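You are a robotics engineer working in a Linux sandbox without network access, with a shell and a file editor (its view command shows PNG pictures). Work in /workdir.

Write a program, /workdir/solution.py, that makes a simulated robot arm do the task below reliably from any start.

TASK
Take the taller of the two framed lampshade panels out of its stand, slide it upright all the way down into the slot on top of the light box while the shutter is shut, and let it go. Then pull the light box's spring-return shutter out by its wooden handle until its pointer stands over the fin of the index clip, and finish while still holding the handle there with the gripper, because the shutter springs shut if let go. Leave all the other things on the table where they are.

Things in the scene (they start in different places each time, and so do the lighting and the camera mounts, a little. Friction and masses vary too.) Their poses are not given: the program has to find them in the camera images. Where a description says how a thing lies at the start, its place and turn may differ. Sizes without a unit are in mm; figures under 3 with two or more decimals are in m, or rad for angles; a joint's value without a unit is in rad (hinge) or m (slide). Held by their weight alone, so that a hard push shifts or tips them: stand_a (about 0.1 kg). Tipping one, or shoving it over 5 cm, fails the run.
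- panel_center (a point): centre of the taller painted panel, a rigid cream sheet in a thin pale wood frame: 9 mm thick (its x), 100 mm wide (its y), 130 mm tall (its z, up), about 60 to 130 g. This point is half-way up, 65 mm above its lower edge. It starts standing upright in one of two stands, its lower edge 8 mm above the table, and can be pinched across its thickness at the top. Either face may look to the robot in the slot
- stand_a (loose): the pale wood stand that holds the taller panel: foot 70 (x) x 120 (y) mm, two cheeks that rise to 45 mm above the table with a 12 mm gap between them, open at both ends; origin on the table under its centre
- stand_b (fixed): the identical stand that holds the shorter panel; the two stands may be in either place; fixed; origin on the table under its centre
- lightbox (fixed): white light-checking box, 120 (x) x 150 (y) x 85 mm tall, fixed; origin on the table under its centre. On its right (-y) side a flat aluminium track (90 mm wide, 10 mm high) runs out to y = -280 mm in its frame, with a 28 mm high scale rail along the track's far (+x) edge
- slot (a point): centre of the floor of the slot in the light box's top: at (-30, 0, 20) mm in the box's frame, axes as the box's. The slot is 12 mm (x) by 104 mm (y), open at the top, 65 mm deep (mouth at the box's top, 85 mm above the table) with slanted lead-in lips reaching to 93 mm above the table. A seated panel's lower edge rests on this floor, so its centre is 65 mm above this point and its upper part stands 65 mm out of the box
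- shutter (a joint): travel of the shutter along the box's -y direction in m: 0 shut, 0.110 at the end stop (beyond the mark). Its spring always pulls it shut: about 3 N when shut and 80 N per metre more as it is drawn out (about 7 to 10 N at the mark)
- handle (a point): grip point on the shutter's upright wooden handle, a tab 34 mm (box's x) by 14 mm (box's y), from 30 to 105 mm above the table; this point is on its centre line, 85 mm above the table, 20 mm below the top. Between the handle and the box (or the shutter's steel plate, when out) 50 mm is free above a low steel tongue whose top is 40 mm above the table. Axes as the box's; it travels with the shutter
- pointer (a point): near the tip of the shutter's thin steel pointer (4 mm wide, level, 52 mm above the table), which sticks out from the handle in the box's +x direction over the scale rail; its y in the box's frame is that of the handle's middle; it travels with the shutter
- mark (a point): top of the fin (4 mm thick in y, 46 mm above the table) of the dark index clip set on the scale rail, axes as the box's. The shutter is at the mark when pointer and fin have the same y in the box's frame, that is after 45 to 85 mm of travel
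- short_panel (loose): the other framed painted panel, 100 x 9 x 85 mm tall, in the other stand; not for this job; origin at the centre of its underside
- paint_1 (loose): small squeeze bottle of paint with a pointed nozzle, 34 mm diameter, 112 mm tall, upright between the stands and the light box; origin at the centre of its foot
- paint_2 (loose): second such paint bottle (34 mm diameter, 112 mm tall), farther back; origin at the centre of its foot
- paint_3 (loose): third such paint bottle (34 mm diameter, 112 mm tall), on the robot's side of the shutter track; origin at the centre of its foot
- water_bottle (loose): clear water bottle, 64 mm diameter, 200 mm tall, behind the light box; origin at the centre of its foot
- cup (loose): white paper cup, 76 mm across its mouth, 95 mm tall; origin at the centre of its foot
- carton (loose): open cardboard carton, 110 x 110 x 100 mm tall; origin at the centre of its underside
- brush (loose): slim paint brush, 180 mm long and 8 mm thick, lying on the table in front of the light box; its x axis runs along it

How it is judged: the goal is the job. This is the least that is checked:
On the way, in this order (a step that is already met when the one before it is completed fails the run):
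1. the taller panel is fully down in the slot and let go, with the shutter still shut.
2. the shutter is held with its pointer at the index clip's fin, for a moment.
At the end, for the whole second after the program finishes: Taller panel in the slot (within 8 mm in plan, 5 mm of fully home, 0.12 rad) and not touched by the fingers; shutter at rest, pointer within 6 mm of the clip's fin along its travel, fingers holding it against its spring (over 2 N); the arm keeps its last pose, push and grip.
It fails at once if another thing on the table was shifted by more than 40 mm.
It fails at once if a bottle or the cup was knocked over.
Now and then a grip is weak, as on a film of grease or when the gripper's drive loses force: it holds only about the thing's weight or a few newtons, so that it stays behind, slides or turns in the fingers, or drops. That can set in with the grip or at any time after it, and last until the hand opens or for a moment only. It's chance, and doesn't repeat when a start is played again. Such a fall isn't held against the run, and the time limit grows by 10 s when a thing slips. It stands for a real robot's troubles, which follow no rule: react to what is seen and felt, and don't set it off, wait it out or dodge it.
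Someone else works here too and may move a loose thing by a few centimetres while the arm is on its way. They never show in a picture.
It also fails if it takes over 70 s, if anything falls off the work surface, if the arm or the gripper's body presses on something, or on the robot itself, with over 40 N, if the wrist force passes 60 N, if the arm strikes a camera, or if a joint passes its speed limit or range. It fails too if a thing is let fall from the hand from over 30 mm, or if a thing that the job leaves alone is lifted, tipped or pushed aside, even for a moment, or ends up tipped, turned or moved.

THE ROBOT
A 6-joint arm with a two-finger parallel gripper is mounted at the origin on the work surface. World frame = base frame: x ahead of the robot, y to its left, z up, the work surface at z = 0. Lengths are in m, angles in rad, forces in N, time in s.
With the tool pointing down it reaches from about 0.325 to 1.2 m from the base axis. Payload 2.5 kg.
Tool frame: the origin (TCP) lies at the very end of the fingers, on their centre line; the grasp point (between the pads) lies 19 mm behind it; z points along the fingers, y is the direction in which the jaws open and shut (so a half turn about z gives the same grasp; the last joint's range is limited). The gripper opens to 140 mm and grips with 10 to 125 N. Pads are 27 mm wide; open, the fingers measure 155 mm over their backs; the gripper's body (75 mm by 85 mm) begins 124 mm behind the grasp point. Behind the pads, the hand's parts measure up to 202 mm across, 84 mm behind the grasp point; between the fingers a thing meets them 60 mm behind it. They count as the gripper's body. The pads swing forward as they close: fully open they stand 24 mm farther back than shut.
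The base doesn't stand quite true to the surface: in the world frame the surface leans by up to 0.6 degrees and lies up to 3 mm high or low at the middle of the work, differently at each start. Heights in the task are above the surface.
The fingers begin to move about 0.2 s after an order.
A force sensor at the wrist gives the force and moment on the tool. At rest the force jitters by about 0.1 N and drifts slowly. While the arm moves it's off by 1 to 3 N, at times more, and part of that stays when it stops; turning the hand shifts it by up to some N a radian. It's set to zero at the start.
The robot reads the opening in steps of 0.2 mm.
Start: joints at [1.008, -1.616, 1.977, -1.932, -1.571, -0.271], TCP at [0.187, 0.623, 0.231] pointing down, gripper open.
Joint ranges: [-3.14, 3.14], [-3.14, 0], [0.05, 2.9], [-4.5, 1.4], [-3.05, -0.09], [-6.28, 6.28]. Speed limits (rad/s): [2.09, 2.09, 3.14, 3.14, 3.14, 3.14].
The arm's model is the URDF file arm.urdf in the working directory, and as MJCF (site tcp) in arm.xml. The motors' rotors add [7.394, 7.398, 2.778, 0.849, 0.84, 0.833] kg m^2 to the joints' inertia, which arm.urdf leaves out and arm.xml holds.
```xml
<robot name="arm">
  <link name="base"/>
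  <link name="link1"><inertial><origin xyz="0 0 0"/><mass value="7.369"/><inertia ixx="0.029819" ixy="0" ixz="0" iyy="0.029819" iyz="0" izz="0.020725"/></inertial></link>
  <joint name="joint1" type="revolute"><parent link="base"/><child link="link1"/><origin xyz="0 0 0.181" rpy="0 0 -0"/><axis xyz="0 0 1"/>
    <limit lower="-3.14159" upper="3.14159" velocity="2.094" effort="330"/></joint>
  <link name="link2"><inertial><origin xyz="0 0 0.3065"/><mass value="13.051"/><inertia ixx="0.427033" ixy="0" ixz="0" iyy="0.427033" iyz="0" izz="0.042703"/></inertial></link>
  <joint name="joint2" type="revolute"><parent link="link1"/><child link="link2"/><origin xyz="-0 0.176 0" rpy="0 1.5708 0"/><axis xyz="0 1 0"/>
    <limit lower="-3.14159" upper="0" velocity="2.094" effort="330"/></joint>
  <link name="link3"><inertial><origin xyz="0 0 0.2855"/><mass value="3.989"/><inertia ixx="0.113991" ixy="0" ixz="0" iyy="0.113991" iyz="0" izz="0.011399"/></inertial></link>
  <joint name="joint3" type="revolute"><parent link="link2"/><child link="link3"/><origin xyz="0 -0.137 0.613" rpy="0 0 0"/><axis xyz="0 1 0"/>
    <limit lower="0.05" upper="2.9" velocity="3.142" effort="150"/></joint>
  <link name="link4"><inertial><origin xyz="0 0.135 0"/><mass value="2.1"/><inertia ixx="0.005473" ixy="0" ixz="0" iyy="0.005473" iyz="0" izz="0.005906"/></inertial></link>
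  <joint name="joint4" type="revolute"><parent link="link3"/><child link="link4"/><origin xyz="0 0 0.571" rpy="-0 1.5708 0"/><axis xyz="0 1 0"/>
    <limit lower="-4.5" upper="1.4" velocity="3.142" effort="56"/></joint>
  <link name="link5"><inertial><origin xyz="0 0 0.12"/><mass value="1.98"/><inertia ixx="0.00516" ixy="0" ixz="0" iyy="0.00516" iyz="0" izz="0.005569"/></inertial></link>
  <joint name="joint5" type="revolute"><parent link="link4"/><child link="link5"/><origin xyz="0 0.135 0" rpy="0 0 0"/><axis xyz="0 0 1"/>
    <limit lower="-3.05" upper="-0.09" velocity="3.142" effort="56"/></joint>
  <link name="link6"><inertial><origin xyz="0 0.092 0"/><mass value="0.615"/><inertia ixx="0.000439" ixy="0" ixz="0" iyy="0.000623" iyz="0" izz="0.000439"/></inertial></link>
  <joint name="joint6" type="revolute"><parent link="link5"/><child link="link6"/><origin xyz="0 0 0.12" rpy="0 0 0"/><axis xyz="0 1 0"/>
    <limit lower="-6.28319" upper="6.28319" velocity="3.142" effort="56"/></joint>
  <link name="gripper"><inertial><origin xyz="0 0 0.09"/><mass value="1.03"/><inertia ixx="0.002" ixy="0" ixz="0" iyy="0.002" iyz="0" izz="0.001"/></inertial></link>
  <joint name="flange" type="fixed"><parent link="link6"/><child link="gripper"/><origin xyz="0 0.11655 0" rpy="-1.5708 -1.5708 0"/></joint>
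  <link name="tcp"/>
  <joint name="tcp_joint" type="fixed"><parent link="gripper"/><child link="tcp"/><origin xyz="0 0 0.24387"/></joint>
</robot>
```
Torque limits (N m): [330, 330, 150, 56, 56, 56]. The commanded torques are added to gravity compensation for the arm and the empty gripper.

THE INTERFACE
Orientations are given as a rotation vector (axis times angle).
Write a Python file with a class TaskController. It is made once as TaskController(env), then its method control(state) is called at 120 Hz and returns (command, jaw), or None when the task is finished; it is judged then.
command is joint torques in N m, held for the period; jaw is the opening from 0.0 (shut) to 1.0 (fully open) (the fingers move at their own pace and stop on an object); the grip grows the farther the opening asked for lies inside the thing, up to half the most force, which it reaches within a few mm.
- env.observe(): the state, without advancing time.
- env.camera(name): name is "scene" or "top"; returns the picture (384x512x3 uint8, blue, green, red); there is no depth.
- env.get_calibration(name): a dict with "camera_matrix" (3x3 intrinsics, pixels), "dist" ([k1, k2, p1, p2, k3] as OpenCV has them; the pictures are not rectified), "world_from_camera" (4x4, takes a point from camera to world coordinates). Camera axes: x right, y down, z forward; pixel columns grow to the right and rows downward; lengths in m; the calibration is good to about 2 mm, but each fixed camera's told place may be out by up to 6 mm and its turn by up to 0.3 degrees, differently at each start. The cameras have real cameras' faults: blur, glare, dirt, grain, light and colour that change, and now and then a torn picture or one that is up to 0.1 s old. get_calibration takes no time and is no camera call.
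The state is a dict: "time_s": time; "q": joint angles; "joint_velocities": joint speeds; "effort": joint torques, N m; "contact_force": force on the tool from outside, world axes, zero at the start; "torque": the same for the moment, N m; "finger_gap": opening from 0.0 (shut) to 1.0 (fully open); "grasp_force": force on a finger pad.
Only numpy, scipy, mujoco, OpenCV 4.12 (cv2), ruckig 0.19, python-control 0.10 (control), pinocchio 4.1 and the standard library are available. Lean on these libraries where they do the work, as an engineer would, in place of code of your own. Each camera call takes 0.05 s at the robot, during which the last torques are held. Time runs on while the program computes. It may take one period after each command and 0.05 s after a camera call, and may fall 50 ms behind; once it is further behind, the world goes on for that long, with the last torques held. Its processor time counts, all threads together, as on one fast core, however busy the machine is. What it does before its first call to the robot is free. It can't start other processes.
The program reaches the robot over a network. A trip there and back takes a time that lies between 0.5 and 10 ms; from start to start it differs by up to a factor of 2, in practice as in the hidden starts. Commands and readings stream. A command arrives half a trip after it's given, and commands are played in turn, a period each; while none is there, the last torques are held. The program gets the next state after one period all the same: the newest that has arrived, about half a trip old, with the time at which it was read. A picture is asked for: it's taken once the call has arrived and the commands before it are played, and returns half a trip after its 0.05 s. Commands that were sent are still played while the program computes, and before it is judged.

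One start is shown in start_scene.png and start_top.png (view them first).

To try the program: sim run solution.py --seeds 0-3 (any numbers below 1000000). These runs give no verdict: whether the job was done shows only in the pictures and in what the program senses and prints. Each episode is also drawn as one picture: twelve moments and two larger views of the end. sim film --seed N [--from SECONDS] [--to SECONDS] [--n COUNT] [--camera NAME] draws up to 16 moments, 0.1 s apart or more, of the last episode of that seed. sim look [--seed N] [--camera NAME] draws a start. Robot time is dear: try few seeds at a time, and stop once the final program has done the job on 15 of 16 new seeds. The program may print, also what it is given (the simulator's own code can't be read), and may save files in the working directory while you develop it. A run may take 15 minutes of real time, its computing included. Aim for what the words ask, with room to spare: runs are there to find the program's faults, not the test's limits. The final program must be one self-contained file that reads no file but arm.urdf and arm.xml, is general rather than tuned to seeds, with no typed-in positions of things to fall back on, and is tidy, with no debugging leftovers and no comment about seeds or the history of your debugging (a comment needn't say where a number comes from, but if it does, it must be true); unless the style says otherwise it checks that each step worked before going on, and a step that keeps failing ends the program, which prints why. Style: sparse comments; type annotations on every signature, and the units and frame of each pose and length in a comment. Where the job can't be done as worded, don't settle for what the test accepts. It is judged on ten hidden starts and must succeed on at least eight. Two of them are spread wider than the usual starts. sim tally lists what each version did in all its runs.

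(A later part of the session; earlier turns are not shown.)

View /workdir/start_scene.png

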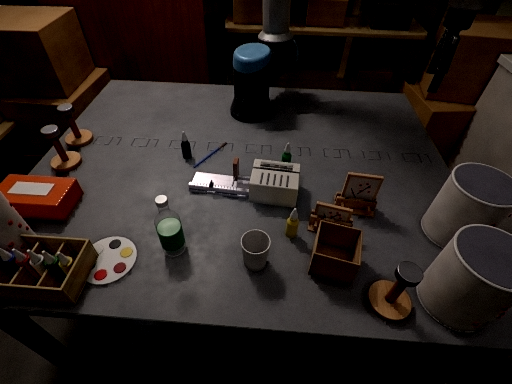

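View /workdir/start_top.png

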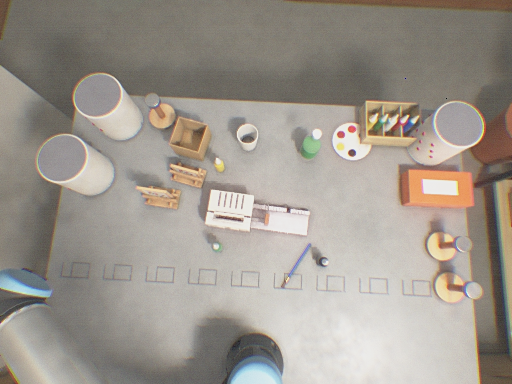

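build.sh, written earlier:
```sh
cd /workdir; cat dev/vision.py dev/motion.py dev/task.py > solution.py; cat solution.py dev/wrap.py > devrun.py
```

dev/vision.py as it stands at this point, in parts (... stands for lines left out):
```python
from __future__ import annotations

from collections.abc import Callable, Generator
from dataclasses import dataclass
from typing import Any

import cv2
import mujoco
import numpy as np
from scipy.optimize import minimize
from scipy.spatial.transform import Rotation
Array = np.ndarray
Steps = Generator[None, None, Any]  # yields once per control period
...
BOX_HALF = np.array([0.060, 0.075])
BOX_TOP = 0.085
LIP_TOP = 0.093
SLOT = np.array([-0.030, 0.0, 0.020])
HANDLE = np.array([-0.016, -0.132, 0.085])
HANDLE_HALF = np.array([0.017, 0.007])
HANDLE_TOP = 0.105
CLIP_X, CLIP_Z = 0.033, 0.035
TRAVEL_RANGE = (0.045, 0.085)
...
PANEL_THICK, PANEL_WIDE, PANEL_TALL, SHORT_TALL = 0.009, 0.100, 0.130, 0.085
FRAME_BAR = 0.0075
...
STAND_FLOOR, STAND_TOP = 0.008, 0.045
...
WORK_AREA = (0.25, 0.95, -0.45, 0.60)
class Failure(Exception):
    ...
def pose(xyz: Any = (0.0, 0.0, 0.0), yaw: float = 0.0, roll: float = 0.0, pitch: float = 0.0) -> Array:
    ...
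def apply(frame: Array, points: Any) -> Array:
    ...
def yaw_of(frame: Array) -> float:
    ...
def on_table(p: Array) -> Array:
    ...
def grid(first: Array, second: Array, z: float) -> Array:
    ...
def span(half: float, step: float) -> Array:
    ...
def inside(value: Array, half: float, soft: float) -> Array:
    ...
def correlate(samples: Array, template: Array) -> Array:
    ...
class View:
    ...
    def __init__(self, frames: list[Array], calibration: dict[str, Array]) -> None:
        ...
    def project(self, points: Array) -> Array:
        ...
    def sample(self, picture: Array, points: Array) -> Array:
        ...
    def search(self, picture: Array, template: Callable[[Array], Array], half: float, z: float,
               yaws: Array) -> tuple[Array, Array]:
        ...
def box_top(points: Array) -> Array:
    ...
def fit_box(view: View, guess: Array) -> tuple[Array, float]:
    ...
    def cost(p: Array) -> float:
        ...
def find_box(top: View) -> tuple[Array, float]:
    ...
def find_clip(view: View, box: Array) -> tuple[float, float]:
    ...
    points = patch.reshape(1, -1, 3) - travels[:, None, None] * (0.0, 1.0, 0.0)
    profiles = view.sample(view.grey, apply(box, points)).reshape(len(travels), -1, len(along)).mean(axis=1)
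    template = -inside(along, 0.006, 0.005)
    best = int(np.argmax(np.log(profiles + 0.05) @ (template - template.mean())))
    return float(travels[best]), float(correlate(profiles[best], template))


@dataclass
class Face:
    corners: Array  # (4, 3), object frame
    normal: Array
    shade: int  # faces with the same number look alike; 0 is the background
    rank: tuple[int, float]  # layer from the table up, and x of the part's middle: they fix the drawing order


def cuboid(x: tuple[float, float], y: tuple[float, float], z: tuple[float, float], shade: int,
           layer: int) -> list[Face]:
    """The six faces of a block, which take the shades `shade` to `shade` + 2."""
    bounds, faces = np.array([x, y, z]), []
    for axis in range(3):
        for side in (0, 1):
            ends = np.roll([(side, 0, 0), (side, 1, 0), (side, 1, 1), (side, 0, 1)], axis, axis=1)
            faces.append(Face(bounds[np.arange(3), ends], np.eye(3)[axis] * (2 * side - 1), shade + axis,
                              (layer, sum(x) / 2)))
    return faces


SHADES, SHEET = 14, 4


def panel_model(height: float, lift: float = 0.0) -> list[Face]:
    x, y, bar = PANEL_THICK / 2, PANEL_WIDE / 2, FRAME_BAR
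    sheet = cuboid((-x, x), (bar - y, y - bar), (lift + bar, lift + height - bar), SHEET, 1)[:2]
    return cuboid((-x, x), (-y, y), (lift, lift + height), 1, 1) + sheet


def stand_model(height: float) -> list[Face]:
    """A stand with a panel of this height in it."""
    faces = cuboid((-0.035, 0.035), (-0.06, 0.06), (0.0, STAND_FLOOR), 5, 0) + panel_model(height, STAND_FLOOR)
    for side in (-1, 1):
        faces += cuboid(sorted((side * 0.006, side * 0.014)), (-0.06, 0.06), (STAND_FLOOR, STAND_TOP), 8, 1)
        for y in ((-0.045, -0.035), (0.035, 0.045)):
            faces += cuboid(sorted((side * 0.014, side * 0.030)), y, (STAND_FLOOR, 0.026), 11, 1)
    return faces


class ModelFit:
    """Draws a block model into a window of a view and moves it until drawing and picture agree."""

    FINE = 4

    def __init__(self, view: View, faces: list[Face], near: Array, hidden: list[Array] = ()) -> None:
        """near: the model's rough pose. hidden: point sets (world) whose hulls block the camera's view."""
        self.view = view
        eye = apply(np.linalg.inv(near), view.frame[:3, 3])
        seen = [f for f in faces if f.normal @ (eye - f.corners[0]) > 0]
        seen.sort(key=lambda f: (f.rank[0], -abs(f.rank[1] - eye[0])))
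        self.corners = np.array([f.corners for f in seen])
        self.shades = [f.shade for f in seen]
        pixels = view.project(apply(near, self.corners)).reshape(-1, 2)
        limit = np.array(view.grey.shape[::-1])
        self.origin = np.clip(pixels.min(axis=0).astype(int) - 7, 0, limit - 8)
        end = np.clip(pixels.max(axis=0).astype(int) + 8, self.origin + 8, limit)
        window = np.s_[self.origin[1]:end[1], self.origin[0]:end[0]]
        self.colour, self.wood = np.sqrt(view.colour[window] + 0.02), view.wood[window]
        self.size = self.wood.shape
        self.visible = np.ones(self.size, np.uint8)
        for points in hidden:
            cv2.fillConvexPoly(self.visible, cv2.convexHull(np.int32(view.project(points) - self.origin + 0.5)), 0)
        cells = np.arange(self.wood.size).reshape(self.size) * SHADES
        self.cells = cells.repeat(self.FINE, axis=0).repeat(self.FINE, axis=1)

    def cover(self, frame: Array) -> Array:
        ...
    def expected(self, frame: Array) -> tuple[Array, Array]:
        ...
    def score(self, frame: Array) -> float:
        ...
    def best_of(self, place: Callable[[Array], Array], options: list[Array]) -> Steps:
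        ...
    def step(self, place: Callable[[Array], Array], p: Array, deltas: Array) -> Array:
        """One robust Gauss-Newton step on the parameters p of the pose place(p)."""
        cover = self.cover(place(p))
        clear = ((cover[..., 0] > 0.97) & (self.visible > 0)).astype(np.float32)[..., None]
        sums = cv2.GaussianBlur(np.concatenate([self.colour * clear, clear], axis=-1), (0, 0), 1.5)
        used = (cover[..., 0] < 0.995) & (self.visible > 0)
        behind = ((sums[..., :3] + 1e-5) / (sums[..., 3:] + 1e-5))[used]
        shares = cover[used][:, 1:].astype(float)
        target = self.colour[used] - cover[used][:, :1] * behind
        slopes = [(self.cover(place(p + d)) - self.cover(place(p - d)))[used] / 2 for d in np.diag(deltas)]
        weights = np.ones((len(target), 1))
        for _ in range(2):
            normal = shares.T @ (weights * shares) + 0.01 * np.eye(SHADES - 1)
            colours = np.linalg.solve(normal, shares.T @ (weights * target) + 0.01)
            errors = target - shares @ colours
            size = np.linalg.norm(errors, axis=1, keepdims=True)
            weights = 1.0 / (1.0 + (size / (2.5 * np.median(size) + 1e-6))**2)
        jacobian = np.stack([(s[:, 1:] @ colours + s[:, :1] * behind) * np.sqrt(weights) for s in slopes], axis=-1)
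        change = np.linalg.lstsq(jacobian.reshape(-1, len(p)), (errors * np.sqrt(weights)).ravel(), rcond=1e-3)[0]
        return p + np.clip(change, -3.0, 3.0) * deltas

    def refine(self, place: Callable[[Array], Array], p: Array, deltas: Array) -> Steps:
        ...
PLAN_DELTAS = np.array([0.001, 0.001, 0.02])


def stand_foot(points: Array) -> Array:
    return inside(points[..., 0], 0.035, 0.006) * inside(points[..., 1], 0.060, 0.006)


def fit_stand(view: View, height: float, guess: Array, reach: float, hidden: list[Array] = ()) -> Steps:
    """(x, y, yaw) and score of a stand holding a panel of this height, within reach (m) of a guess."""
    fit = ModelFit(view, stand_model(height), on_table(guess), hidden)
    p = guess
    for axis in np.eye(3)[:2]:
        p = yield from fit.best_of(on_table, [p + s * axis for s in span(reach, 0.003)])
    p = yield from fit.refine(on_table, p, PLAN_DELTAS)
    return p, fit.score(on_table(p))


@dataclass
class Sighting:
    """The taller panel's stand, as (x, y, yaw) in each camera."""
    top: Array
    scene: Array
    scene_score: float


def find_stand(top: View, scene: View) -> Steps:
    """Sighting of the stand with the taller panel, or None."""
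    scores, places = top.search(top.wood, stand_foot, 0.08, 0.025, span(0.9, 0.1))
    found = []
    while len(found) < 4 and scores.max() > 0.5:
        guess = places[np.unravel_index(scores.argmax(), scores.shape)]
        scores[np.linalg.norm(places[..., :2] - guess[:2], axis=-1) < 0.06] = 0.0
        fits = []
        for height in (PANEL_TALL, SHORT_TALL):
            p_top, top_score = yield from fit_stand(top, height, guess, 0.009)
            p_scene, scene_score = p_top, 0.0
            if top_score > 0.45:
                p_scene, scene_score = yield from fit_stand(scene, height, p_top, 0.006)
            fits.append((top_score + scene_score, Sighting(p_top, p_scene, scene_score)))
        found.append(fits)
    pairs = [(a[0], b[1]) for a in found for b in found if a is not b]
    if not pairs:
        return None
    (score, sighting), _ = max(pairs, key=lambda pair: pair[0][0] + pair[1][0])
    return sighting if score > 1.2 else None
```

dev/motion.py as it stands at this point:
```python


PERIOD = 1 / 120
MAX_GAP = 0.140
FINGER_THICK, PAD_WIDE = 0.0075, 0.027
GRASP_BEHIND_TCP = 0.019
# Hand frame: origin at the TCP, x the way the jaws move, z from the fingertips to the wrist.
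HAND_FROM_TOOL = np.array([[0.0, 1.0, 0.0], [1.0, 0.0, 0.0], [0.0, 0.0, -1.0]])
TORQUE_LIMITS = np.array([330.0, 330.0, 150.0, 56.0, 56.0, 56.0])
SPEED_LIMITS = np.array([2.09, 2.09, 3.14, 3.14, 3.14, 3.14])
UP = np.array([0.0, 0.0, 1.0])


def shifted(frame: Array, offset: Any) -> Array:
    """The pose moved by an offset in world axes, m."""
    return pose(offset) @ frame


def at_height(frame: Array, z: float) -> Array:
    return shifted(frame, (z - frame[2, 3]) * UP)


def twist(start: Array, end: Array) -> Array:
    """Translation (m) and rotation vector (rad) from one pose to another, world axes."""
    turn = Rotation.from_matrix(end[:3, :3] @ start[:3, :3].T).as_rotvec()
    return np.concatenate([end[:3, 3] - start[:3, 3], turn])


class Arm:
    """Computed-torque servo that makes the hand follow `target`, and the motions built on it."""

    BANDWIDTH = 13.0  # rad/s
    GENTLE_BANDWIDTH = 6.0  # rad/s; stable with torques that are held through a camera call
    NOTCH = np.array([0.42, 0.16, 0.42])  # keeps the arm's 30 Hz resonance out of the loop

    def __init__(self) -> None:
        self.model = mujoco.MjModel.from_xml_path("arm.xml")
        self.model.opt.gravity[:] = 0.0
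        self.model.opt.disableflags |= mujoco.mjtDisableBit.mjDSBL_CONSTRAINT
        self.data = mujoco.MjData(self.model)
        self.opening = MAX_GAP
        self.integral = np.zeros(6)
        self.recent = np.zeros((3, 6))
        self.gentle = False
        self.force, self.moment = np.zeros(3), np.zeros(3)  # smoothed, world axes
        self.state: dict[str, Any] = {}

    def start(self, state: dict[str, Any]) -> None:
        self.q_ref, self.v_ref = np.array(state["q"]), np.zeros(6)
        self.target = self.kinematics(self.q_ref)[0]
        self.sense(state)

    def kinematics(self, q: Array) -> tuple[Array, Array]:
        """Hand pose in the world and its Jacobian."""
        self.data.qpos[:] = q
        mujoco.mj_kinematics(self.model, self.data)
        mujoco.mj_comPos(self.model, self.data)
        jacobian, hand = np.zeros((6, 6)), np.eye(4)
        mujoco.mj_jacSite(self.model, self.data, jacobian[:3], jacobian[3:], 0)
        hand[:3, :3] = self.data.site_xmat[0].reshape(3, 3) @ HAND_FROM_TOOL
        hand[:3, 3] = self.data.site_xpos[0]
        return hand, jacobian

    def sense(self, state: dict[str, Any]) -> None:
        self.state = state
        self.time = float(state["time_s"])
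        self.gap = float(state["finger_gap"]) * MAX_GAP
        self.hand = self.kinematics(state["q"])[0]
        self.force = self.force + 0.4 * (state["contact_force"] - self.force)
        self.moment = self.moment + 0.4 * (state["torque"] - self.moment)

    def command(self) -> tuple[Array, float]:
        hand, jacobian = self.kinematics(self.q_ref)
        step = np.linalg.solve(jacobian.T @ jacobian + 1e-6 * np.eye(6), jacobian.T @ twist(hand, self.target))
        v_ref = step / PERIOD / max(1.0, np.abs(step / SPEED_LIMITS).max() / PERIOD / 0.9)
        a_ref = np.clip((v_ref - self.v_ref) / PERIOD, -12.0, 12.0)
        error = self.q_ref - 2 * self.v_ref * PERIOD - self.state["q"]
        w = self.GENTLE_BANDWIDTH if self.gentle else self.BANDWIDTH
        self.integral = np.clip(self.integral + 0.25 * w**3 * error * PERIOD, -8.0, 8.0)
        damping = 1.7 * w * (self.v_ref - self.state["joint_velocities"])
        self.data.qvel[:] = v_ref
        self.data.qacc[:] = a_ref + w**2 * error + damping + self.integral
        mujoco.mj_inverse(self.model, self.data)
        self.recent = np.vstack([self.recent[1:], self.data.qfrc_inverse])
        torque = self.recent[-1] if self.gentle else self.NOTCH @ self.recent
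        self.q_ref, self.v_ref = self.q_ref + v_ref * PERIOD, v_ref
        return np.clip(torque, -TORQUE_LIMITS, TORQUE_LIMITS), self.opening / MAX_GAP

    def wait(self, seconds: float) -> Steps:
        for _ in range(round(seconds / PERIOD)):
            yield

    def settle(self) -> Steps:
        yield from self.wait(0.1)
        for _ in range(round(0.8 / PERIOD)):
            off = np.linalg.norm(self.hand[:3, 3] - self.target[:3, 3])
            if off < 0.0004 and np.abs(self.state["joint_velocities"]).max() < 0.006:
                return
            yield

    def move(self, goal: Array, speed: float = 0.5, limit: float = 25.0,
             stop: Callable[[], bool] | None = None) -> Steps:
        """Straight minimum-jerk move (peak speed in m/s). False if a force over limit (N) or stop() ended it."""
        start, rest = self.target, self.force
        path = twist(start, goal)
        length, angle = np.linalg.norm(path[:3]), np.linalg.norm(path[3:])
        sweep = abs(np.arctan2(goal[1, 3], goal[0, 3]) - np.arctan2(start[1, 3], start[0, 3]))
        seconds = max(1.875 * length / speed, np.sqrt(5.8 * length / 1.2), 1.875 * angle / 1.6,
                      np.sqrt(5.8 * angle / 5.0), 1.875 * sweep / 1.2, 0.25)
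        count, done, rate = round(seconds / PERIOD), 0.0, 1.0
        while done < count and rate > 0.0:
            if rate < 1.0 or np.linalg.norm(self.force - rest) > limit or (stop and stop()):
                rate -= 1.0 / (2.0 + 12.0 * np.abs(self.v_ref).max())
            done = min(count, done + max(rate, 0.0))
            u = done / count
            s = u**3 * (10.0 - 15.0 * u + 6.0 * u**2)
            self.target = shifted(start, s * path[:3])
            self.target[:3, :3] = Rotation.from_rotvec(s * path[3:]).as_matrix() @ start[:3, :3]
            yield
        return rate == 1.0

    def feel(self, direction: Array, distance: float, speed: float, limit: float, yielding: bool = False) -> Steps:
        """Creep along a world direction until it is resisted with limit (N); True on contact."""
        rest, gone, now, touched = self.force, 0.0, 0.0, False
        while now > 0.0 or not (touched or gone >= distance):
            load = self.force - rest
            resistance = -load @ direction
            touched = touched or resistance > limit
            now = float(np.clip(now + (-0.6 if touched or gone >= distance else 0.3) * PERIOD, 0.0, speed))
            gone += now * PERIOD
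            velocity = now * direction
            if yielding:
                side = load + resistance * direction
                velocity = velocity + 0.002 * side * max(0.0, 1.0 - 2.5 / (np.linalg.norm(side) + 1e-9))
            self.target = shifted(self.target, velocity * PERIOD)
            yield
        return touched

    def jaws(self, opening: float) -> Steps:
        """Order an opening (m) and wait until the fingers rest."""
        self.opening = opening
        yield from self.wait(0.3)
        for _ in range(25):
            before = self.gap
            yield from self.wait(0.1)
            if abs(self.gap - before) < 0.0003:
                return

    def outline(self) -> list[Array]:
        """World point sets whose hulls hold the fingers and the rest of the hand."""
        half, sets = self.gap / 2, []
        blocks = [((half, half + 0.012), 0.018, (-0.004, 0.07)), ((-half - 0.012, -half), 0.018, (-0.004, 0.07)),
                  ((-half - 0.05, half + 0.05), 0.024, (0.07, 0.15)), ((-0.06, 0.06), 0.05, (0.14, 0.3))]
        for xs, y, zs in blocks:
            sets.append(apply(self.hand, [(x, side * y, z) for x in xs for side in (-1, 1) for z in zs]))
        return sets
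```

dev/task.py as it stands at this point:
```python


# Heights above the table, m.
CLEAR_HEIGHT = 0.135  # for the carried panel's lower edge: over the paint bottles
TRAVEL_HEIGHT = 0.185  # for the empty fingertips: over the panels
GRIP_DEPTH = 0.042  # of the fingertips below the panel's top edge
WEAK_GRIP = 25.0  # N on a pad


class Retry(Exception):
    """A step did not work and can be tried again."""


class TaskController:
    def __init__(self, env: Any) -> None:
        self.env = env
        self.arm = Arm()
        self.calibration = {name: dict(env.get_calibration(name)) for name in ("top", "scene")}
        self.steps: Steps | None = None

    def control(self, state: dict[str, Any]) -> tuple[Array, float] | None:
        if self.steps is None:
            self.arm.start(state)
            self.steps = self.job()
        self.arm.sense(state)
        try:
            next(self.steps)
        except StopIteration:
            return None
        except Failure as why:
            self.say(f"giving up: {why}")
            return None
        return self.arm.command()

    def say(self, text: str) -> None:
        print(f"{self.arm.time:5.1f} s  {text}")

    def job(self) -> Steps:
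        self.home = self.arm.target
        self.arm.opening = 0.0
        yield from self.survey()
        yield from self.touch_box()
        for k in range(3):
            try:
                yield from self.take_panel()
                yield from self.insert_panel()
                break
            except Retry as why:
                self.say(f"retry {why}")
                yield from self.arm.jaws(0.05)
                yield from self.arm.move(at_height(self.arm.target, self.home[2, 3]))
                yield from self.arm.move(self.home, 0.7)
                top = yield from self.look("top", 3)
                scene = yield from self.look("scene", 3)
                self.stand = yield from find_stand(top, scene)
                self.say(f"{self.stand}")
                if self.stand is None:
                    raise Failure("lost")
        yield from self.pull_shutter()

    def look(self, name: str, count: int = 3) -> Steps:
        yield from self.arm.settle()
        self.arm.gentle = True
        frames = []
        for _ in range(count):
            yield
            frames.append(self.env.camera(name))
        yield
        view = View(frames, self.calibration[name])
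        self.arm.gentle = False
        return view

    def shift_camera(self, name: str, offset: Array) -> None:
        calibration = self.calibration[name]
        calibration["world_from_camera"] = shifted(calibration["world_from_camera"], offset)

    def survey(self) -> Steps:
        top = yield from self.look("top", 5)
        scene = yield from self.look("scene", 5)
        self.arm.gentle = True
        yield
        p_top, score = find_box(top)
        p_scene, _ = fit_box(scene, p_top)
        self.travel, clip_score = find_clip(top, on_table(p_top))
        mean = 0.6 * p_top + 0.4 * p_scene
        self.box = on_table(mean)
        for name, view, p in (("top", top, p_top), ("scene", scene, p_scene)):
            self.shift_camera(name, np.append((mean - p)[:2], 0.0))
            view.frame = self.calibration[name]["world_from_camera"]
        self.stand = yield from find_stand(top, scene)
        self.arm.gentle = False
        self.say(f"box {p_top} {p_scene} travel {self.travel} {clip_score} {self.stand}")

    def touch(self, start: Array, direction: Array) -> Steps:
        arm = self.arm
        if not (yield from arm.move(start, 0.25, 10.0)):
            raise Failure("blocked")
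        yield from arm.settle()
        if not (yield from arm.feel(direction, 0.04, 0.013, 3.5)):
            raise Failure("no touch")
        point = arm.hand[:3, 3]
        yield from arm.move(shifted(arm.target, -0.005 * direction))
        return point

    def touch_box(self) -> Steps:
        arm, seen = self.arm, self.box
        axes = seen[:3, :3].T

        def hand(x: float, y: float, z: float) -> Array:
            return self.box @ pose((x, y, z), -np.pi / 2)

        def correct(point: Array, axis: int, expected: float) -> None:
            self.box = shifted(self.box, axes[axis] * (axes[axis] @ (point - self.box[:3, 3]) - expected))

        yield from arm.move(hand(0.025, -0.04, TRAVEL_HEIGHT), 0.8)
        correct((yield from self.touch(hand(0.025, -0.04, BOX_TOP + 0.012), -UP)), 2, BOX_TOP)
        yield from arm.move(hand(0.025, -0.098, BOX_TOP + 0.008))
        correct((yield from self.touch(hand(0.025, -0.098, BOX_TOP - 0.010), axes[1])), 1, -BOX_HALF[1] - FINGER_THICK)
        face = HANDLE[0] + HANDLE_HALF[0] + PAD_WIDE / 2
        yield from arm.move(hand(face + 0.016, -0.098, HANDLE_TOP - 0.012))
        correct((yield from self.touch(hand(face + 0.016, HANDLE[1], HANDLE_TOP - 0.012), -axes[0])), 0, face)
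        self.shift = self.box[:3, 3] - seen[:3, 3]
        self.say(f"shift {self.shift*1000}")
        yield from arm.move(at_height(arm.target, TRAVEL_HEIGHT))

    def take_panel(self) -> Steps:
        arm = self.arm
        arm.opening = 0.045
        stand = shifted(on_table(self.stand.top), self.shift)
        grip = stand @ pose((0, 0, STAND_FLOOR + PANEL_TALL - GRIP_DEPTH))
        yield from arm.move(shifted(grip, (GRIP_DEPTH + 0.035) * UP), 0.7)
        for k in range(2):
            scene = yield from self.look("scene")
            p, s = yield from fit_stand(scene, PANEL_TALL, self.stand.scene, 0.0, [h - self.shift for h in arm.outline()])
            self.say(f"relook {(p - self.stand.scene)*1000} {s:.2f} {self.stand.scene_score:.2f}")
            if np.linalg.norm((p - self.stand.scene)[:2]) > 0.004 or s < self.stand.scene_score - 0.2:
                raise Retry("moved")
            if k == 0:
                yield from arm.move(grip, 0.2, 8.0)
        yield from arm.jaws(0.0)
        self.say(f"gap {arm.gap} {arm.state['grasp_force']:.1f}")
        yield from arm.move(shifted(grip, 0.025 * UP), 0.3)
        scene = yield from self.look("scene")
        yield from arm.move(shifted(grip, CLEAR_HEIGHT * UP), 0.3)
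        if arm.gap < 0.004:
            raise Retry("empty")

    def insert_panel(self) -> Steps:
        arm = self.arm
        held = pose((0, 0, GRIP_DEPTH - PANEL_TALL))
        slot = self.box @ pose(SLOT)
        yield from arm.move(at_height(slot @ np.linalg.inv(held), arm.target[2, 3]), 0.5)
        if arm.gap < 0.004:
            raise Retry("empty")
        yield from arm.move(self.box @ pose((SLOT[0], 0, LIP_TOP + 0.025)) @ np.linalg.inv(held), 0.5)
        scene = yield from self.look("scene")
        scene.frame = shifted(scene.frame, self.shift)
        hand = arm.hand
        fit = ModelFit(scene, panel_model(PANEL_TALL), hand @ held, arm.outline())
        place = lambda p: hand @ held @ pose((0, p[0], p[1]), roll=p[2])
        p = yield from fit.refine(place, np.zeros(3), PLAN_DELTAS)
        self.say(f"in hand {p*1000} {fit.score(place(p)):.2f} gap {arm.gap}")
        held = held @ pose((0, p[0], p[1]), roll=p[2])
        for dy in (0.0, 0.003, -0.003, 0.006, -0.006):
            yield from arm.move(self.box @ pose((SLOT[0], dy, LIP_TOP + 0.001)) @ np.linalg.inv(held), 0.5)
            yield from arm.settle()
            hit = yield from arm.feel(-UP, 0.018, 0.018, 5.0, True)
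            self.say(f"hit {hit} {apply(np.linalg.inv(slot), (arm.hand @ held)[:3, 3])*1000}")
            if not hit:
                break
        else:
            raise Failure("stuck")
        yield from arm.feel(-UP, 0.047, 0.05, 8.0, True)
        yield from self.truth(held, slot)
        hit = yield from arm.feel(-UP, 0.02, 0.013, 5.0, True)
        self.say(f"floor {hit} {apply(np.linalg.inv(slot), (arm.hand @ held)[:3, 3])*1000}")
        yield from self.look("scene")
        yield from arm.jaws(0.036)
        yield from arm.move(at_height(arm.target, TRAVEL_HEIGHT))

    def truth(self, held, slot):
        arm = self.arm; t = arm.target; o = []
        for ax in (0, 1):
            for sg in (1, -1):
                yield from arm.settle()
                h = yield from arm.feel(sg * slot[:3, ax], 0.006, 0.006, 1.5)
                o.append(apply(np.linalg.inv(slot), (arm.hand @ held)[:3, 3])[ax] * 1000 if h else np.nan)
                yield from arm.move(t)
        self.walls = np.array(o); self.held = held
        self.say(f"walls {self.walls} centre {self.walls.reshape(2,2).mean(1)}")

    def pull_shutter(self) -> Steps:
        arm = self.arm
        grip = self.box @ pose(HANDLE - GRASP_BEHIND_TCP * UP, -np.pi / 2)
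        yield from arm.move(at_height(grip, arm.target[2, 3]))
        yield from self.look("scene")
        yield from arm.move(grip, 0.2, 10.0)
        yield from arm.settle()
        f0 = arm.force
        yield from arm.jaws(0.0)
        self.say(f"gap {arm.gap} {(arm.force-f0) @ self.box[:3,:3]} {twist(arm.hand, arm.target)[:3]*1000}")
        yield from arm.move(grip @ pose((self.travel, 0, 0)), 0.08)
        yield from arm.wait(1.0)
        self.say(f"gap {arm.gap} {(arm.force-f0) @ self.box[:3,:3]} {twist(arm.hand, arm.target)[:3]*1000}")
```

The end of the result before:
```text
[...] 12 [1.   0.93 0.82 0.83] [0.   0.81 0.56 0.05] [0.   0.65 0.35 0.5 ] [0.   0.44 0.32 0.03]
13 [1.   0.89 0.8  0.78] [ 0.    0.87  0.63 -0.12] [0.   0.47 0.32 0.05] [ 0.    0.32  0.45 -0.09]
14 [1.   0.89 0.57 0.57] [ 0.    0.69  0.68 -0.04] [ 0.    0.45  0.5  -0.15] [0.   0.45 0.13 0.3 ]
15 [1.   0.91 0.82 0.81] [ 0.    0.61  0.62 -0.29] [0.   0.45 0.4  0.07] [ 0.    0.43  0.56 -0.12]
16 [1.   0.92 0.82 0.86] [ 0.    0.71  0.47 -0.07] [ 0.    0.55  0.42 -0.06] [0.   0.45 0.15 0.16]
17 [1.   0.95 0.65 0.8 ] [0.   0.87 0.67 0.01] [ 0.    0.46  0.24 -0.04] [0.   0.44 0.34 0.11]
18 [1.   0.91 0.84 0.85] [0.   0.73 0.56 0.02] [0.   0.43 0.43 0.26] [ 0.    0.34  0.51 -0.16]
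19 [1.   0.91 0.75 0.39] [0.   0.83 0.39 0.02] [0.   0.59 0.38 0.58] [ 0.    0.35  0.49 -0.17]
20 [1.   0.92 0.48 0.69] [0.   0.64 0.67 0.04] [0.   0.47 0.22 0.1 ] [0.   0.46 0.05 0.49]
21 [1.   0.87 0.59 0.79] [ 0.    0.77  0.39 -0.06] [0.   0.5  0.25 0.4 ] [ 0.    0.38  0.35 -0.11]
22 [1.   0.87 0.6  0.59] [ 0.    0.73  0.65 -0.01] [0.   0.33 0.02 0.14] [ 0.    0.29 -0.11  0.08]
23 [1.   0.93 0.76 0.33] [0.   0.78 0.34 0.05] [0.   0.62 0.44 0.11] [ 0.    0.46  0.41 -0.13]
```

```bash
cd /workdir; python - <<'E'
s=open('dev/vision.py').read()
s=s.replace('''hidden: list[Array] = ()) -> None:
        """near: the model's rough pose. hidden: point sets (world) whose hulls block the camera's view."""''','''hidden: Sequence[Array] = (),
                 margin: int = 7, brightness: float = 1.0) -> None:
        """near: the model's rough pose. hidden: world point sets whose hulls block the view.
        margin: pixels around the model. brightness: weight of light and shade against that of hue."""''')
s=s.replace("astype(int) - 7, 0","astype(int) - margin, 0").replace("astype(int) + 8, self.origin","astype(int) + margin + 1, self.origin")
s=s.replace("view.wood[window]\n","view.wood[window]\n        self.colour -= (1.0 - brightness) * self.colour.mean(axis=-1, keepdims=True)\n")
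s=s.replace("Callable, Generator","Callable, Generator, Sequence").replace("reach: float, hidden: list[Array] = ()","reach: float, hidden: Sequence[Array] = ()")
s=s.replace("shares.T @ (weights * target) + 0.01)","shares.T @ (weights * target) + 0.01 * target.mean(axis=0))")
a=s.index("@dataclass\nclass Sighting")
s=s[:a]+'''@dataclass
class Sighting:
    """A stand as (x, y, yaw) in each camera, and how well the model matched there."""
    top: Array
    scene: Array
    top_score: float
    scene_score: float

    @property
    def score(self) -> float:
        return self.top_score + self.scene_score


def sight_stands(top: View, scene: View, heights: tuple[float, float], wanted: Callable[[Array], bool]) -> Steps:
    """For each wanted (x, y, yaw) that looks like a stand, its Sightings with panels of both heights."""
    scores, places = top.search(top.wood, stand_foot, 0.08, 0.025, span(1.0, 0.1))
    found = []
    while len(found) < 4 and scores.max() > 0.5:
        guess = places[np.unravel_index(scores.argmax(), scores.shape)]
        scores[np.linalg.norm(places[..., :2] - guess[:2], axis=-1) < 0.06] = 0.0
        if not wanted(guess):
            continue
        sightings = []
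        for height in heights:
            p_top, top_score = yield from fit_stand(top, height, guess, 0.009)
            p_scene, scene_score = p_top, 0.0
            if top_score > 0.45:
                p_scene, scene_score = yield from fit_stand(scene, height, p_top, 0.006)
            sightings.append(Sighting(p_top, p_scene, top_score, scene_score))
        found.append(sightings)
    return found


def fit_panel(view: View, place: Callable[[Array], Array], guess: Array, hidden: Sequence[Array]) -> Steps:
    """The taller panel's slip (sideways m, up m, turn rad) in the pose place(slip), and the match's score."""
    fit = ModelFit(view, panel_model(PANEL_TALL), place(guess), hidden, brightness=0.12)
    slip = yield from fit.refine(place, guess, PLAN_DELTAS)
    score = fit.score(place(slip))
    if score > 0.55 and np.all(np.abs(slip - guess) < 6 * PLAN_DELTAS):
        return slip, score
    fit = ModelFit(view, panel_model(PANEL_TALL), place(guess), hidden, margin=20, brightness=0.12)
    options = [np.array([guess[0], up, turn]) for up in span(0.04, 0.005) for turn in span(0.48, 0.08)]
    wide = yield from fit.best_of(place, options)
    wide = yield from fit.best_of(place, [wide + (side, 0.0, 0.0) for side in span(0.016, 0.004)])
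    wide = yield from fit.refine(place, wide, PLAN_DELTAS)
    return max((slip, score), (wide, fit.score(place(wide))), key=lambda option: option[1])


def block(frame: Array, x: tuple[float, float], y: tuple[float, float], z: tuple[float, float]) -> Array:
    """World corners of a block given in a frame."""
    return apply(frame, [(a, b, c) for a in x for b in y for c in z])
'''
open('dev/vision.py','w').write(s)

s=open('dev/motion.py').read()
s=s.replace("""        self.integral = np.clip(self.integral + 0.25 * w**3 * error * PERIOD, -8.0, 8.0)
""","""        if self.pull_axis is None:
            self.integral = np.clip(self.integral + 0.25 * w**3 * error * PERIOD, -8.0, 8.0)
            self.pull = np.zeros(3)
        else:
            lag = self.pull_axis @ jacobian[:3] @ error
            self.pull = self.pull + 5000.0 * lag * PERIOD * self.pull_axis
            self.pull = self.pull / max(1.0, np.linalg.norm(self.pull) / 20.0)
""").replace("self.data.qfrc_inverse])","self.data.qfrc_inverse + self.pull @ jacobian[:3]])")
s=s.replace("        self.gentle = False\n","        self.gentle = False\n        self.pull_axis: Array | None = None  # world direction; if set, only the error along it is integrated\n        self.pull = np.zeros(3)  # N, world axes\n")
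s=s.replace('''N); True on contact."""''','''N).
        Returns where the fingertips were stopped (world, m), or None."""''')
s=s.replace("        while now > 0.0 or not (touched or gone >= distance):\n","        farthest = self.hand[:3, 3]\n        while now > 0.0 or not (touched or gone >= distance):\n            farthest = max(farthest, self.hand[:3, 3], key=direction.dot)\n").replace("return touched","return farthest if touched else None")
a=s.index("    def jaws(")
s=s[:a]+'''    def jaws(self, opening: float, speed: float = 0.09) -> Steps:
        """Ramp the opening (m) at a speed (m/s) and wait until the fingers rest."""
        first = self.gap
        for value in np.linspace(first, opening, 2 + round(abs(opening - first) / speed / PERIOD)):
            self.opening = float(value)
            yield
        yield from self.wait(0.2)
        for _ in range(20):
            before = self.gap
            yield from self.wait(0.08)
            if abs(self.gap - before) < 0.0003:
                return

    def outline(self) -> list[Array]:
        """World point sets whose hulls hold the fingers and the rest of the hand."""
        half = self.gap / 2
        return [block(self.hand, (half, half + 0.012), (-0.018, 0.018), (-0.004, 0.07)),
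                block(self.hand, (-half - 0.012, -half), (-0.018, 0.018), (-0.004, 0.07)),
                block(self.hand, (-half - 0.05, half + 0.05), (-0.024, 0.024), (0.07, 0.15)),
                block(self.hand, (-0.06, 0.06), (-0.05, 0.05), (0.14, 0.3))]
'''
open('dev/motion.py','w').write(s)
E
cat > dev/task.py <<'E'


# Heights above the table, m.
CLEAR_HEIGHT = 0.143  # for the carried panel's lower edge: over the paint bottles
TRAVEL_HEIGHT = 0.185  # for the empty fingertips: over the panels
GRIP_DEPTH = 0.042  # m, of the fingertips below the panel's top edge
WEAK_GRIP = 25.0  # N on a pad
EMPTY_GAP = 0.004  # m


class Retry(Exception):
    """A step did not work and can be tried again."""


def held_pose(slip: Array) -> Array:
    """Hand from panel, for a slip (sideways m, up m, turn rad) about the middle of the pinch."""
    return pose((0.0, slip[0], slip[1] + GRIP_DEPTH / 2), roll=slip[2]) @ pose((0.0, 0.0, GRIP_DEPTH / 2 - PANEL_TALL))


class TaskController:
    def __init__(self, env: Any) -> None:
        self.env = env
        self.arm = Arm()
        self.calibration = {name: dict(env.get_calibration(name)) for name in ("top", "scene")}
        self.steps: Steps | None = None

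    def control(self, state: dict[str, Any]) -> tuple[Array, float] | None:
        if self.steps is None:
            self.arm.start(state)
            self.steps = self.job()
        self.arm.sense(state)
        try:
            next(self.steps)
        except StopIteration:
            return None
        except Failure as why:
            self.say(f"giving up: {why}")
            return None
        return self.arm.command()

    def say(self, text: str) -> None:
        print(f"{self.arm.time:5.1f} s  {text}")

    def job(self) -> Steps:
        self.home = self.arm.target
        self.arm.opening = 0.0
        yield from self.attempt("finding the things", 3, self.survey)
        yield from self.touch_box()
        yield from self.attempt("seating the panel", 5, self.seat_panel)
        yield from self.attempt("pulling the shutter", 4, self.pull_shutter)

    def attempt(self, name: str, tries: int, step: Callable[[], Steps]) -> Steps:
        for _ in range(tries):
            try:
                return (yield from step())
            except Retry as why:
                self.say(f"{name}: {why}")
        raise Failure(f"{name} failed {tries} times")

    def go(self, goal: Array, speed: float = 0.6, limit: float = 20.0) -> Steps:
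        if not (yield from self.arm.move(goal, speed, limit)):
            raise Failure("the hand met something on its way")

    def look(self, name: str, count: int = 3) -> Steps:
        yield from self.arm.settle()
        self.arm.gentle = True
        frames = []
        for _ in range(count):
            yield
            frames.append(self.env.camera(name))
        yield
        view = View(frames, self.calibration[name])
        self.arm.gentle = False
        return view

    def shift_camera(self, name: str, offset: Array) -> None:
        calibration = self.calibration[name]
        calibration["world_from_camera"] = shifted(calibration["world_from_camera"], offset)

    def survey(self) -> Steps:
        """Find the box, the clip and the stands; both cameras are shifted to agree on the box."""
        top = yield from self.look("top", 5)
        scene = yield from self.look("scene", 5)
        self.arm.gentle = True
        yield
        p_top, score = find_box(top)
        if score < 0.55:
            raise Retry("no light box in the picture")
        p_scene, score = fit_box(scene, p_top)
        if score < 0.25:
            raise Retry("the cameras disagree about the light box")
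        self.travel, score = find_clip(top, on_table(p_top))
        if score < 0.6:
            raise Retry("no clip on the rail")
        mean = 0.6 * p_top + 0.4 * p_scene
        self.box = on_table(mean)
        for name, view, p in (("top", top, p_top), ("scene", scene, p_scene)):
            self.shift_camera(name, np.append((mean - p)[:2], 0.0))
            view.frame = self.calibration[name]["world_from_camera"]
        found = yield from sight_stands(top, scene, (PANEL_TALL, SHORT_TALL), lambda _: True)
        self.arm.gentle = False
        pairs = [(a[0], b[1]) for a in found for b in found if a is not b and min(a[0].top_score, b[1].top_score) > 0.6]
        if not pairs:
            raise Retry("two stands with panels are not in the picture")
        self.stand, self.other_stand = max(pairs, key=lambda pair: pair[0].score + pair[1].score)
        self.say(f"box at {mean.round(3)}, panel at {self.stand.top.round(3)}, mark at {1000 * self.travel:.1f} mm")

    def touch(self, start: Array, direction: Array) -> Steps:
        """From a hand pose, feel along a world direction; returns the fingertips' place at contact."""
        yield from self.go(start, 0.25, 10.0)
        yield from self.arm.wait(0.15)
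        point = yield from self.arm.feel(direction, 0.035, 0.013, 3.5)
        if point is None:
            raise Failure("the light box is not where it was seen")
        yield from self.arm.move(shifted(self.arm.target, -0.004 * direction))
        return point

    def touch_box(self) -> Steps:
        """Correct the box's pose by touching its top, its wall (twice) and the handle's edge with shut fingers."""
        seen = self.box

        def hand(x: float, y: float, z: float) -> Array:
            return self.box @ pose((x, y, z), -np.pi / 2)

        def correct(point: Array, axis: int, expected: float) -> None:
            self.box = self.box @ pose(np.eye(3)[axis] * (apply(np.linalg.inv(self.box), point)[axis] - expected))

        wall, low = -BOX_HALF[1] - FINGER_THICK, BOX_TOP - 0.010
        yield from self.go(hand(0.03, -0.05, TRAVEL_HEIGHT), 0.8)
        correct((yield from self.touch(hand(0.03, -0.05, BOX_TOP + 0.012), -UP)), 2, BOX_TOP)
        yield from self.go(hand(-0.035, wall - 0.016, BOX_TOP + 0.008))
        first = yield from self.touch(hand(-0.035, wall - 0.016, low), seen[:3, 1])
        correct(first, 1, wall)
        second = yield from self.touch(hand(0.035, wall - 0.004, low), seen[:3, 1])
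        self.box = pose(self.box[:3, 3], np.arctan2(second[1] - first[1], second[0] - first[0]))
        correct(second, 1, wall)
        edge = HANDLE[0] + HANDLE_HALF[0] + PAD_WIDE / 2
        yield from self.go(hand(edge + 0.016, wall - 0.016, HANDLE_TOP - 0.012))
        correct((yield from self.touch(hand(edge + 0.016, HANDLE[1], HANDLE_TOP - 0.012), -self.box[:3, 0])), 0, edge)
        self.shift = self.box[:3, 3] - seen[:3, 3]  # world from what the cameras report
        self.say(f"box felt {(1000 * self.shift).round(1)} mm and {1000*(yaw_of(self.box) - yaw_of(seen)):.1f} mrad from where it was seen")
        yield from self.go(at_height(self.arm.target, TRAVEL_HEIGHT))

    def seat_panel(self) -> Steps:
        if self.stand is None:
            yield from self.find_panel_again()
        stand, self.stand = self.stand, None
        yield from self.take_panel(stand)
        yield from self.insert_panel()
        yield from self.let_go()

    def find_panel_again(self) -> Steps:
        arm = self.arm
        yield from arm.jaws(0.045)
        yield from self.go(at_height(arm.target, self.home[2, 3]))
        yield from self.go(self.home, 0.7)
        top = yield from self.look("top")
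        scene = yield from self.look("scene")
        self.arm.gentle = True
        found = yield from sight_stands(top, scene, (PANEL_TALL, STAND_TOP / 2),
                                        lambda p: np.linalg.norm((p - self.other_stand.top)[:2]) > 0.04)
        self.arm.gentle = False
        self.say(f"{found}")
        full, empty = max(found, key=lambda pair: max(pair[0].score, pair[1].score))
        if full.score < empty.score:
            raise Failure("the panel is lost")
        self.stand = full

    def check_stand(self, stand: Sighting) -> Steps:
        scene = yield from self.look("scene")
        hidden = [points - self.shift for points in self.arm.outline()]
        p, score = yield from fit_stand(scene, PANEL_TALL, stand.scene, 0.0, hidden)
        off = np.abs(p - stand.scene)
        if np.linalg.norm(off[:2]) > 0.004 or off[2] > 0.06 or score < stand.scene_score - 0.2:
            raise Retry(f"the stand is no longer as it was seen {off} {score} {stand.scene_score}")

    def measure_slip(self, offset: Array, hidden: Sequence[Array] = ()) -> Steps:
        """Update how the panel sits in the fingers; offset (m) is world from what the scene camera reports."""
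        arm = self.arm
        for _ in range(2):
            scene = yield from self.look("scene")
            if arm.gap < EMPTY_GAP:
                raise Retry("the panel slipped out of the fingers")
            scene.frame = shifted(scene.frame, offset)
            hand = arm.hand
            slip, score = yield from fit_panel(scene, lambda p: hand @ held_pose(p), self.slip, [*hidden, *arm.outline()])
            self.say(f"slip {slip*1000} {score:.2f} grip {arm.state['grasp_force']:.0f}")
            if score > 0.3:
                self.slip = slip
                return

    def take_panel(self, stand: Sighting) -> Steps:
        arm = self.arm
        frame = shifted(on_table(stand.top), self.shift)
        grip = frame @ pose((0.0, 0.0, STAND_FLOOR + PANEL_TALL - GRIP_DEPTH))
        offset = self.shift + np.append((stand.top - stand.scene)[:2], 0.0)
        cheeks = block(frame, (-0.02, 0.035), (-0.065, 0.065), (0.0, STAND_TOP + 0.003))
        arm.opening = 0.045
        yield from self.go(shifted(grip, (GRIP_DEPTH + 0.035) * UP), 0.7)
        yield from self.check_stand(stand)
        for _ in range(3):
            if not (yield from arm.move(grip, 0.15, 6.0)):
                raise Retry("the fingers met something above the stand")
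            yield from self.check_stand(stand)
            yield from arm.jaws(0.0)
            if not EMPTY_GAP < arm.gap < PANEL_THICK + 0.004:
                raise Retry(f"the fingers shut to {1000 * arm.gap:.0f} mm")
            self.slip = np.zeros(3)
            if arm.state["grasp_force"] > WEAK_GRIP:
                yield from self.go(shifted(grip, 0.022 * UP), 0.2)
                yield from self.measure_slip(offset, [cheeks])
                if abs(self.slip[1]) < 0.007 and abs(self.slip[2]) < 0.06 and arm.state["grasp_force"] > WEAK_GRIP:
                    yield from self.go(at_height(grip, self.box[2, 3] + CLEAR_HEIGHT + PANEL_TALL - GRIP_DEPTH), 0.3)
                    return
                yield from arm.feel(-UP, 0.022, 0.02, 3.0)
            self.say("weak grip on the panel: gripping again")
            yield from arm.jaws(0.045)
        raise Retry("the panel keeps slipping")

    def panel_at(self, x: float, y: float, z: float) -> Array:
        """Hand pose that puts the panel's lower edge x and y (m, box axes) off the slot's centre, z above the table."""
        return self.box @ pose((SLOT[0] + x, SLOT[1] + y, z)) @ np.linalg.inv(held_pose(self.slip))

    def panel_place(self, hand: Array) -> Array:
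        """Inverse of panel_at: the (x, y, z) for a hand pose."""
        return (np.linalg.inv(self.box) @ hand @ held_pose(self.slip))[:3, 3] - (*SLOT[:2], 0.0)

    def box_outline(self) -> list[Array]:
        return [block(self.box, (SLOT[0], BOX_HALF[0]), (-BOX_HALF[1], BOX_HALF[1]), (0.0, LIP_TOP))]

    def centre_on_lips(self) -> Steps:
        """With the lower edge between the slanted lips, touch both; returns the x (m) half-way between them."""
        arm, axis = self.arm, self.box[:3, 0]
        start, reach = shifted(arm.target, 0.0025 * UP), []
        for side in (1.0, -1.0):
            yield from arm.move(start)
            yield from arm.wait(0.15)
            point = yield from arm.feel(side * axis, 0.012, 0.012, 2.0)
            if point is None:
                return 0.0
            reach.append(axis @ (point - start[:3, 3]))
        return self.panel_place(start)[0] + sum(reach) / 2

    def enter_slot(self) -> Steps:
        """Bring the lower edge through the slot's mouth, searching by feel if it catches; returns (x, y) there."""
        arm, x = self.arm, 0.0
        for count, y in enumerate((0.0, 0.0, 0.003, -0.003, 0.006, -0.006)):
            yield from self.go(self.panel_at(x, y, LIP_TOP + 0.002))
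            yield from arm.settle()
            if (yield from arm.feel(-UP, 0.020, 0.018, 2.5)) is None or arm.gap < EMPTY_GAP:
                return
            self.say(f"caught at {self.panel_place(arm.hand)*1000}")
            if count == 0:
                x = yield from self.centre_on_lips()
                self.say(f"lips {x*1000}")

    def insert_panel(self) -> Steps:
        arm = self.arm
        yield from self.go(at_height(self.panel_at(0.0, 0.0, 0.0), arm.target[2, 3]), 0.5)
        for _ in range(3):
            yield from self.measure_slip(self.shift)
            yield from self.enter_slot()
            before = self.slip
            yield from self.measure_slip(self.shift, self.box_outline())
            moved = np.abs(self.slip - before)
            if self.panel_place(arm.hand)[2] < BOX_TOP - 0.005 and moved[2] < 0.04:
                break
            self.say("the panel did not enter the slot")
            yield from self.go(shifted(arm.target, 0.04 * UP))
        else:
            raise Failure("the panel does not go into the slot")
        yield from arm.feel(-UP, self.panel_place(arm.hand)[2] - SLOT[2] - 0.008, 0.045, 8.0, yielding=True)
        yield from self.truth()
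        yield from arm.feel(-UP, 0.016, 0.013, 4.0, yielding=True)
        self.say(f"floor {self.panel_place(arm.hand)*1000}")

    def truth(self):
        return
        yield

    def let_go(self) -> Steps:
        arm = self.arm
        yield from arm.move(shifted(arm.target, 0.001 * UP))
        yield from arm.jaws(0.036)
        yield from self.go(at_height(arm.target, TRAVEL_HEIGHT))
        yield from self.go(at_height(self.handle_grip(), TRAVEL_HEIGHT))
        scene = yield from self.look("scene")
        scene.frame = shifted(scene.frame, self.shift)
        seated = self.box @ pose(SLOT + (0.0, 0.0, PANEL_TALL - GRIP_DEPTH))
        slip, score = yield from fit_panel(scene, lambda p: seated @ held_pose(p), np.zeros(3), self.box_outline())
        self.say(f"seated {slip*1000} {score:.2f}")

    def handle_grip(self) -> Array:
        return self.box @ pose(HANDLE - GRASP_BEHIND_TCP * UP, -np.pi / 2)

    def pull_shutter(self) -> Steps:
        arm, grip, out = self.arm, self.handle_grip(), -self.box[:3, 1]
        if not (yield from arm.move(grip, 0.2, 8.0)):
            raise Failure("the fingers met something above the handle")
        yield from arm.settle()
        rest = arm.force
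        arm.pull_axis = out
        yield from arm.jaws(0.0)
        width = arm.gap

        def slack() -> bool:
            return abs(arm.gap - width) > 0.002 or arm.state["grasp_force"] < WEAK_GRIP

        fault = f"the fingers shut to {1000 * width:.0f} mm"
        if abs(width - 2 * HANDLE_HALF[1]) < 0.004:
            yield from arm.move(shifted(grip, self.travel * out), 0.08, 25.0, slack)
            yield from arm.settle()
            yield from arm.wait(0.4)
            spring = (rest - arm.force) @ out
            off = (arm.hand - grip)[:3, 3] @ out - self.travel
            if not slack() and spring > 3.0 and abs(off) < 0.0015:
                self.say(f"holding the shutter {1000 * off:+.1f} mm from the mark against {spring:.1f} N {(arm.force-rest)@self.box[:3,:3]}")
                return
            fault = f"poor hold: opening {1000 * arm.gap:.1f} mm, grip {arm.state['grasp_force']:.0f} N, spring {spring:.1f} N"
        yield from arm.move(grip, 0.08)
        yield from arm.jaws(0.036)
        arm.pull_axis = None
        raise Retry(fault)
E
cat >> dev/wrap.py <<'E'
    def truth(self):
        arm = self.arm; t = arm.target; o = []
        for ax in (0, 1):
            for sg in (1, -1):
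                yield from arm.wait(.15)
                h = yield from arm.feel(sg * self.box[:3, ax], 0.006, 0.007, 1.5)
                o.append(self.panel_place(shifted(arm.hand,h-arm.hand[:3,3]))[ax] * 1000 if h is not None else np.nan)
                yield from arm.move(t)
        self.walls = np.array(o)
        self.say(f"walls {self.walls} centre {self.walls.reshape(2,2).mean(1)}")
E
sh dev/build.sh; cat devrun.py - > t.py <<'E'
    def pull_shutter(s):
        a=s.arm;g=s.handle_grip();y=s.box[:3,1];I=np.linalg.inv(s.box)
        yield from a.jaws(0.)
        yield from a.move(shifted(g,-.03*y+.06*UP))
        p=yield from s.touch(shifted(g,-.025*y+.009*UP),y);s.say(f'outer {apply(I,p)*1000}')
        yield from a.move(shifted(g,-.03*y+.06*UP));yield from a.jaws(.036);yield from a.move(shifted(g,.06*UP))
        yield from a.move(g);yield from a.settle();a.pull_axis=-y;yield from a.jaws(0.);yield from a.move(shifted(g,-.004*y));yield from a.settle()
        p=yield from a.feel(y,.012,.005,9.);s.say(f'stop {apply(I,p)*1000}')
        yield from a.move(g);yield from a.jaws(.036);a.pull_axis=None
        yield from super().pull_shutter()
E
mkdir -p data/old; mv data/r[0-9]* data/old; sim run t.py --seeds 4,8,9 | grep -v drawn
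```

```text
seed 4: ran (48.06 s, 0.12 s of it while the program computed)
  peaks (forces smoothed over 0.04 s; joint_speed as a share of its limit): {'wrist_N': 11.23, 'joint_speed': 0.71}
  printed:
      2.7 s  box at [ 0.571 -0.009 -0.172], panel at [0.453 0.388 0.117], mark at 67.0 mm
     13.0 s  box felt [6.7 0.8 2.9] mm and 3.9 mrad from where it was seen
     19.6 s  slip [ 2.311 -1.55  -0.681] 0.86 grip 61
     22.7 s  slip [ 4.25   2.703 -6.305] 0.81 grip 61
     25.0 s  slip [3.939 1.452 2.615] 0.80 grip 61
     29.3 s  walls [ 2.794 -0.244  2.397 -1.556] centre [1.275 0.42 ]
     29.8 s  floor [ 0.63   0.695 22.1  ]
     33.5 s  seated [-0.092 -0.338  3.263] 0.81
     36.9 s  outer [ -15.99  -144.554   75.407]
     42.5 s  stop [ -16.016 -130.122   66.062]
     46.5 s  holding the shutter +0.2 mm from the mark against 8.5 N [-0.86   8.485  1.593]
    log 31691
seed 8: ran (53.42 s, 0.11 s of it while the program computed)
  peaks (forces smoothed over 0.04 s; joint_speed as a share of its limit): {'wrist_N': 11.47, 'joint_speed': 0.72}
  printed:
      2.7 s  box at [ 0.544 -0.05   0.104], panel at [ 0.625  0.318 -0.291], mark at 66.5 mm
     14.4 s  box felt [-8.2  0.9 -0.3] mm and 11.7 mrad from where it was seen
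     20.5 s  slip [-0.057 -1.792  8.58 ] 0.69 grip 61
     24.0 s  slip [  3.572   8.65  -12.908] 0.60 grip 61
     27.2 s  slip [ 1.452  1.168 31.056] 0.77 grip 61
     27.2 s  the panel did not enter the slot
     28.1 s  slip [2.734 1.275 9.321] 0.67 grip 61
     30.2 s  slip [ 1.115  0.98  29.244] 0.76 grip 61
     34.7 s  walls [ 2.757 -0.309  3.913  0.149] centre [1.224 2.031]
     35.1 s  floor [ 0.365 -0.049 22.429]
     38.8 s  seated [-0.783  0.497 -2.947] 0.75
     42.2 s  outer [ -16.002 -144.472   75.369]
     47.9 s  stop [ -16.    -130.083   66.085]
     51.9 s  holding the shutter +0.1 mm from the mark against 9.2 N [-0.223  9.223  0.992]
    log 34485
seed 9: ran (48.19 s, 0.11 s of it while the program computed)
  peaks (forces smoothed over 0.04 s; joint_speed as a share of its limit): {'wrist_N': 11.5, 'joint_speed': 0.74}
  printed:
      2.2 s  box at [ 0.585 -0.134  0.097], panel at [0.497 0.322 0.   ], mark at 47.3 mm
     13.4 s  box felt [-3.3 -3.3 -0.5] mm and 14.6 mrad from where it was seen
     19.6 s  slip [ 0.792 -2.665 -5.299] 0.81 grip 61
     22.8 s  slip [ 3.317 -0.917  1.028] 0.75 grip 61
     25.1 s  slip [ 3.199 -3.024  1.91 ] 0.77 grip 61
     29.6 s  walls [ 2.876 -0.244  1.819 -2.236] centre [ 1.316 -0.208]
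     30.3 s  floor [ 0.453 -0.318 18.542]
     34.0 s  seated [-0.246 -1.417  8.065] 0.60
     37.5 s  outer [ -15.949 -144.434   75.675]
     43.1 s  stop [ -16.002 -130.016   66.063]
     46.7 s  holding the shutter +0.1 mm from the mark against 7.6 N [-0.248  7.595  1.461]
    log 32725
3 run
```

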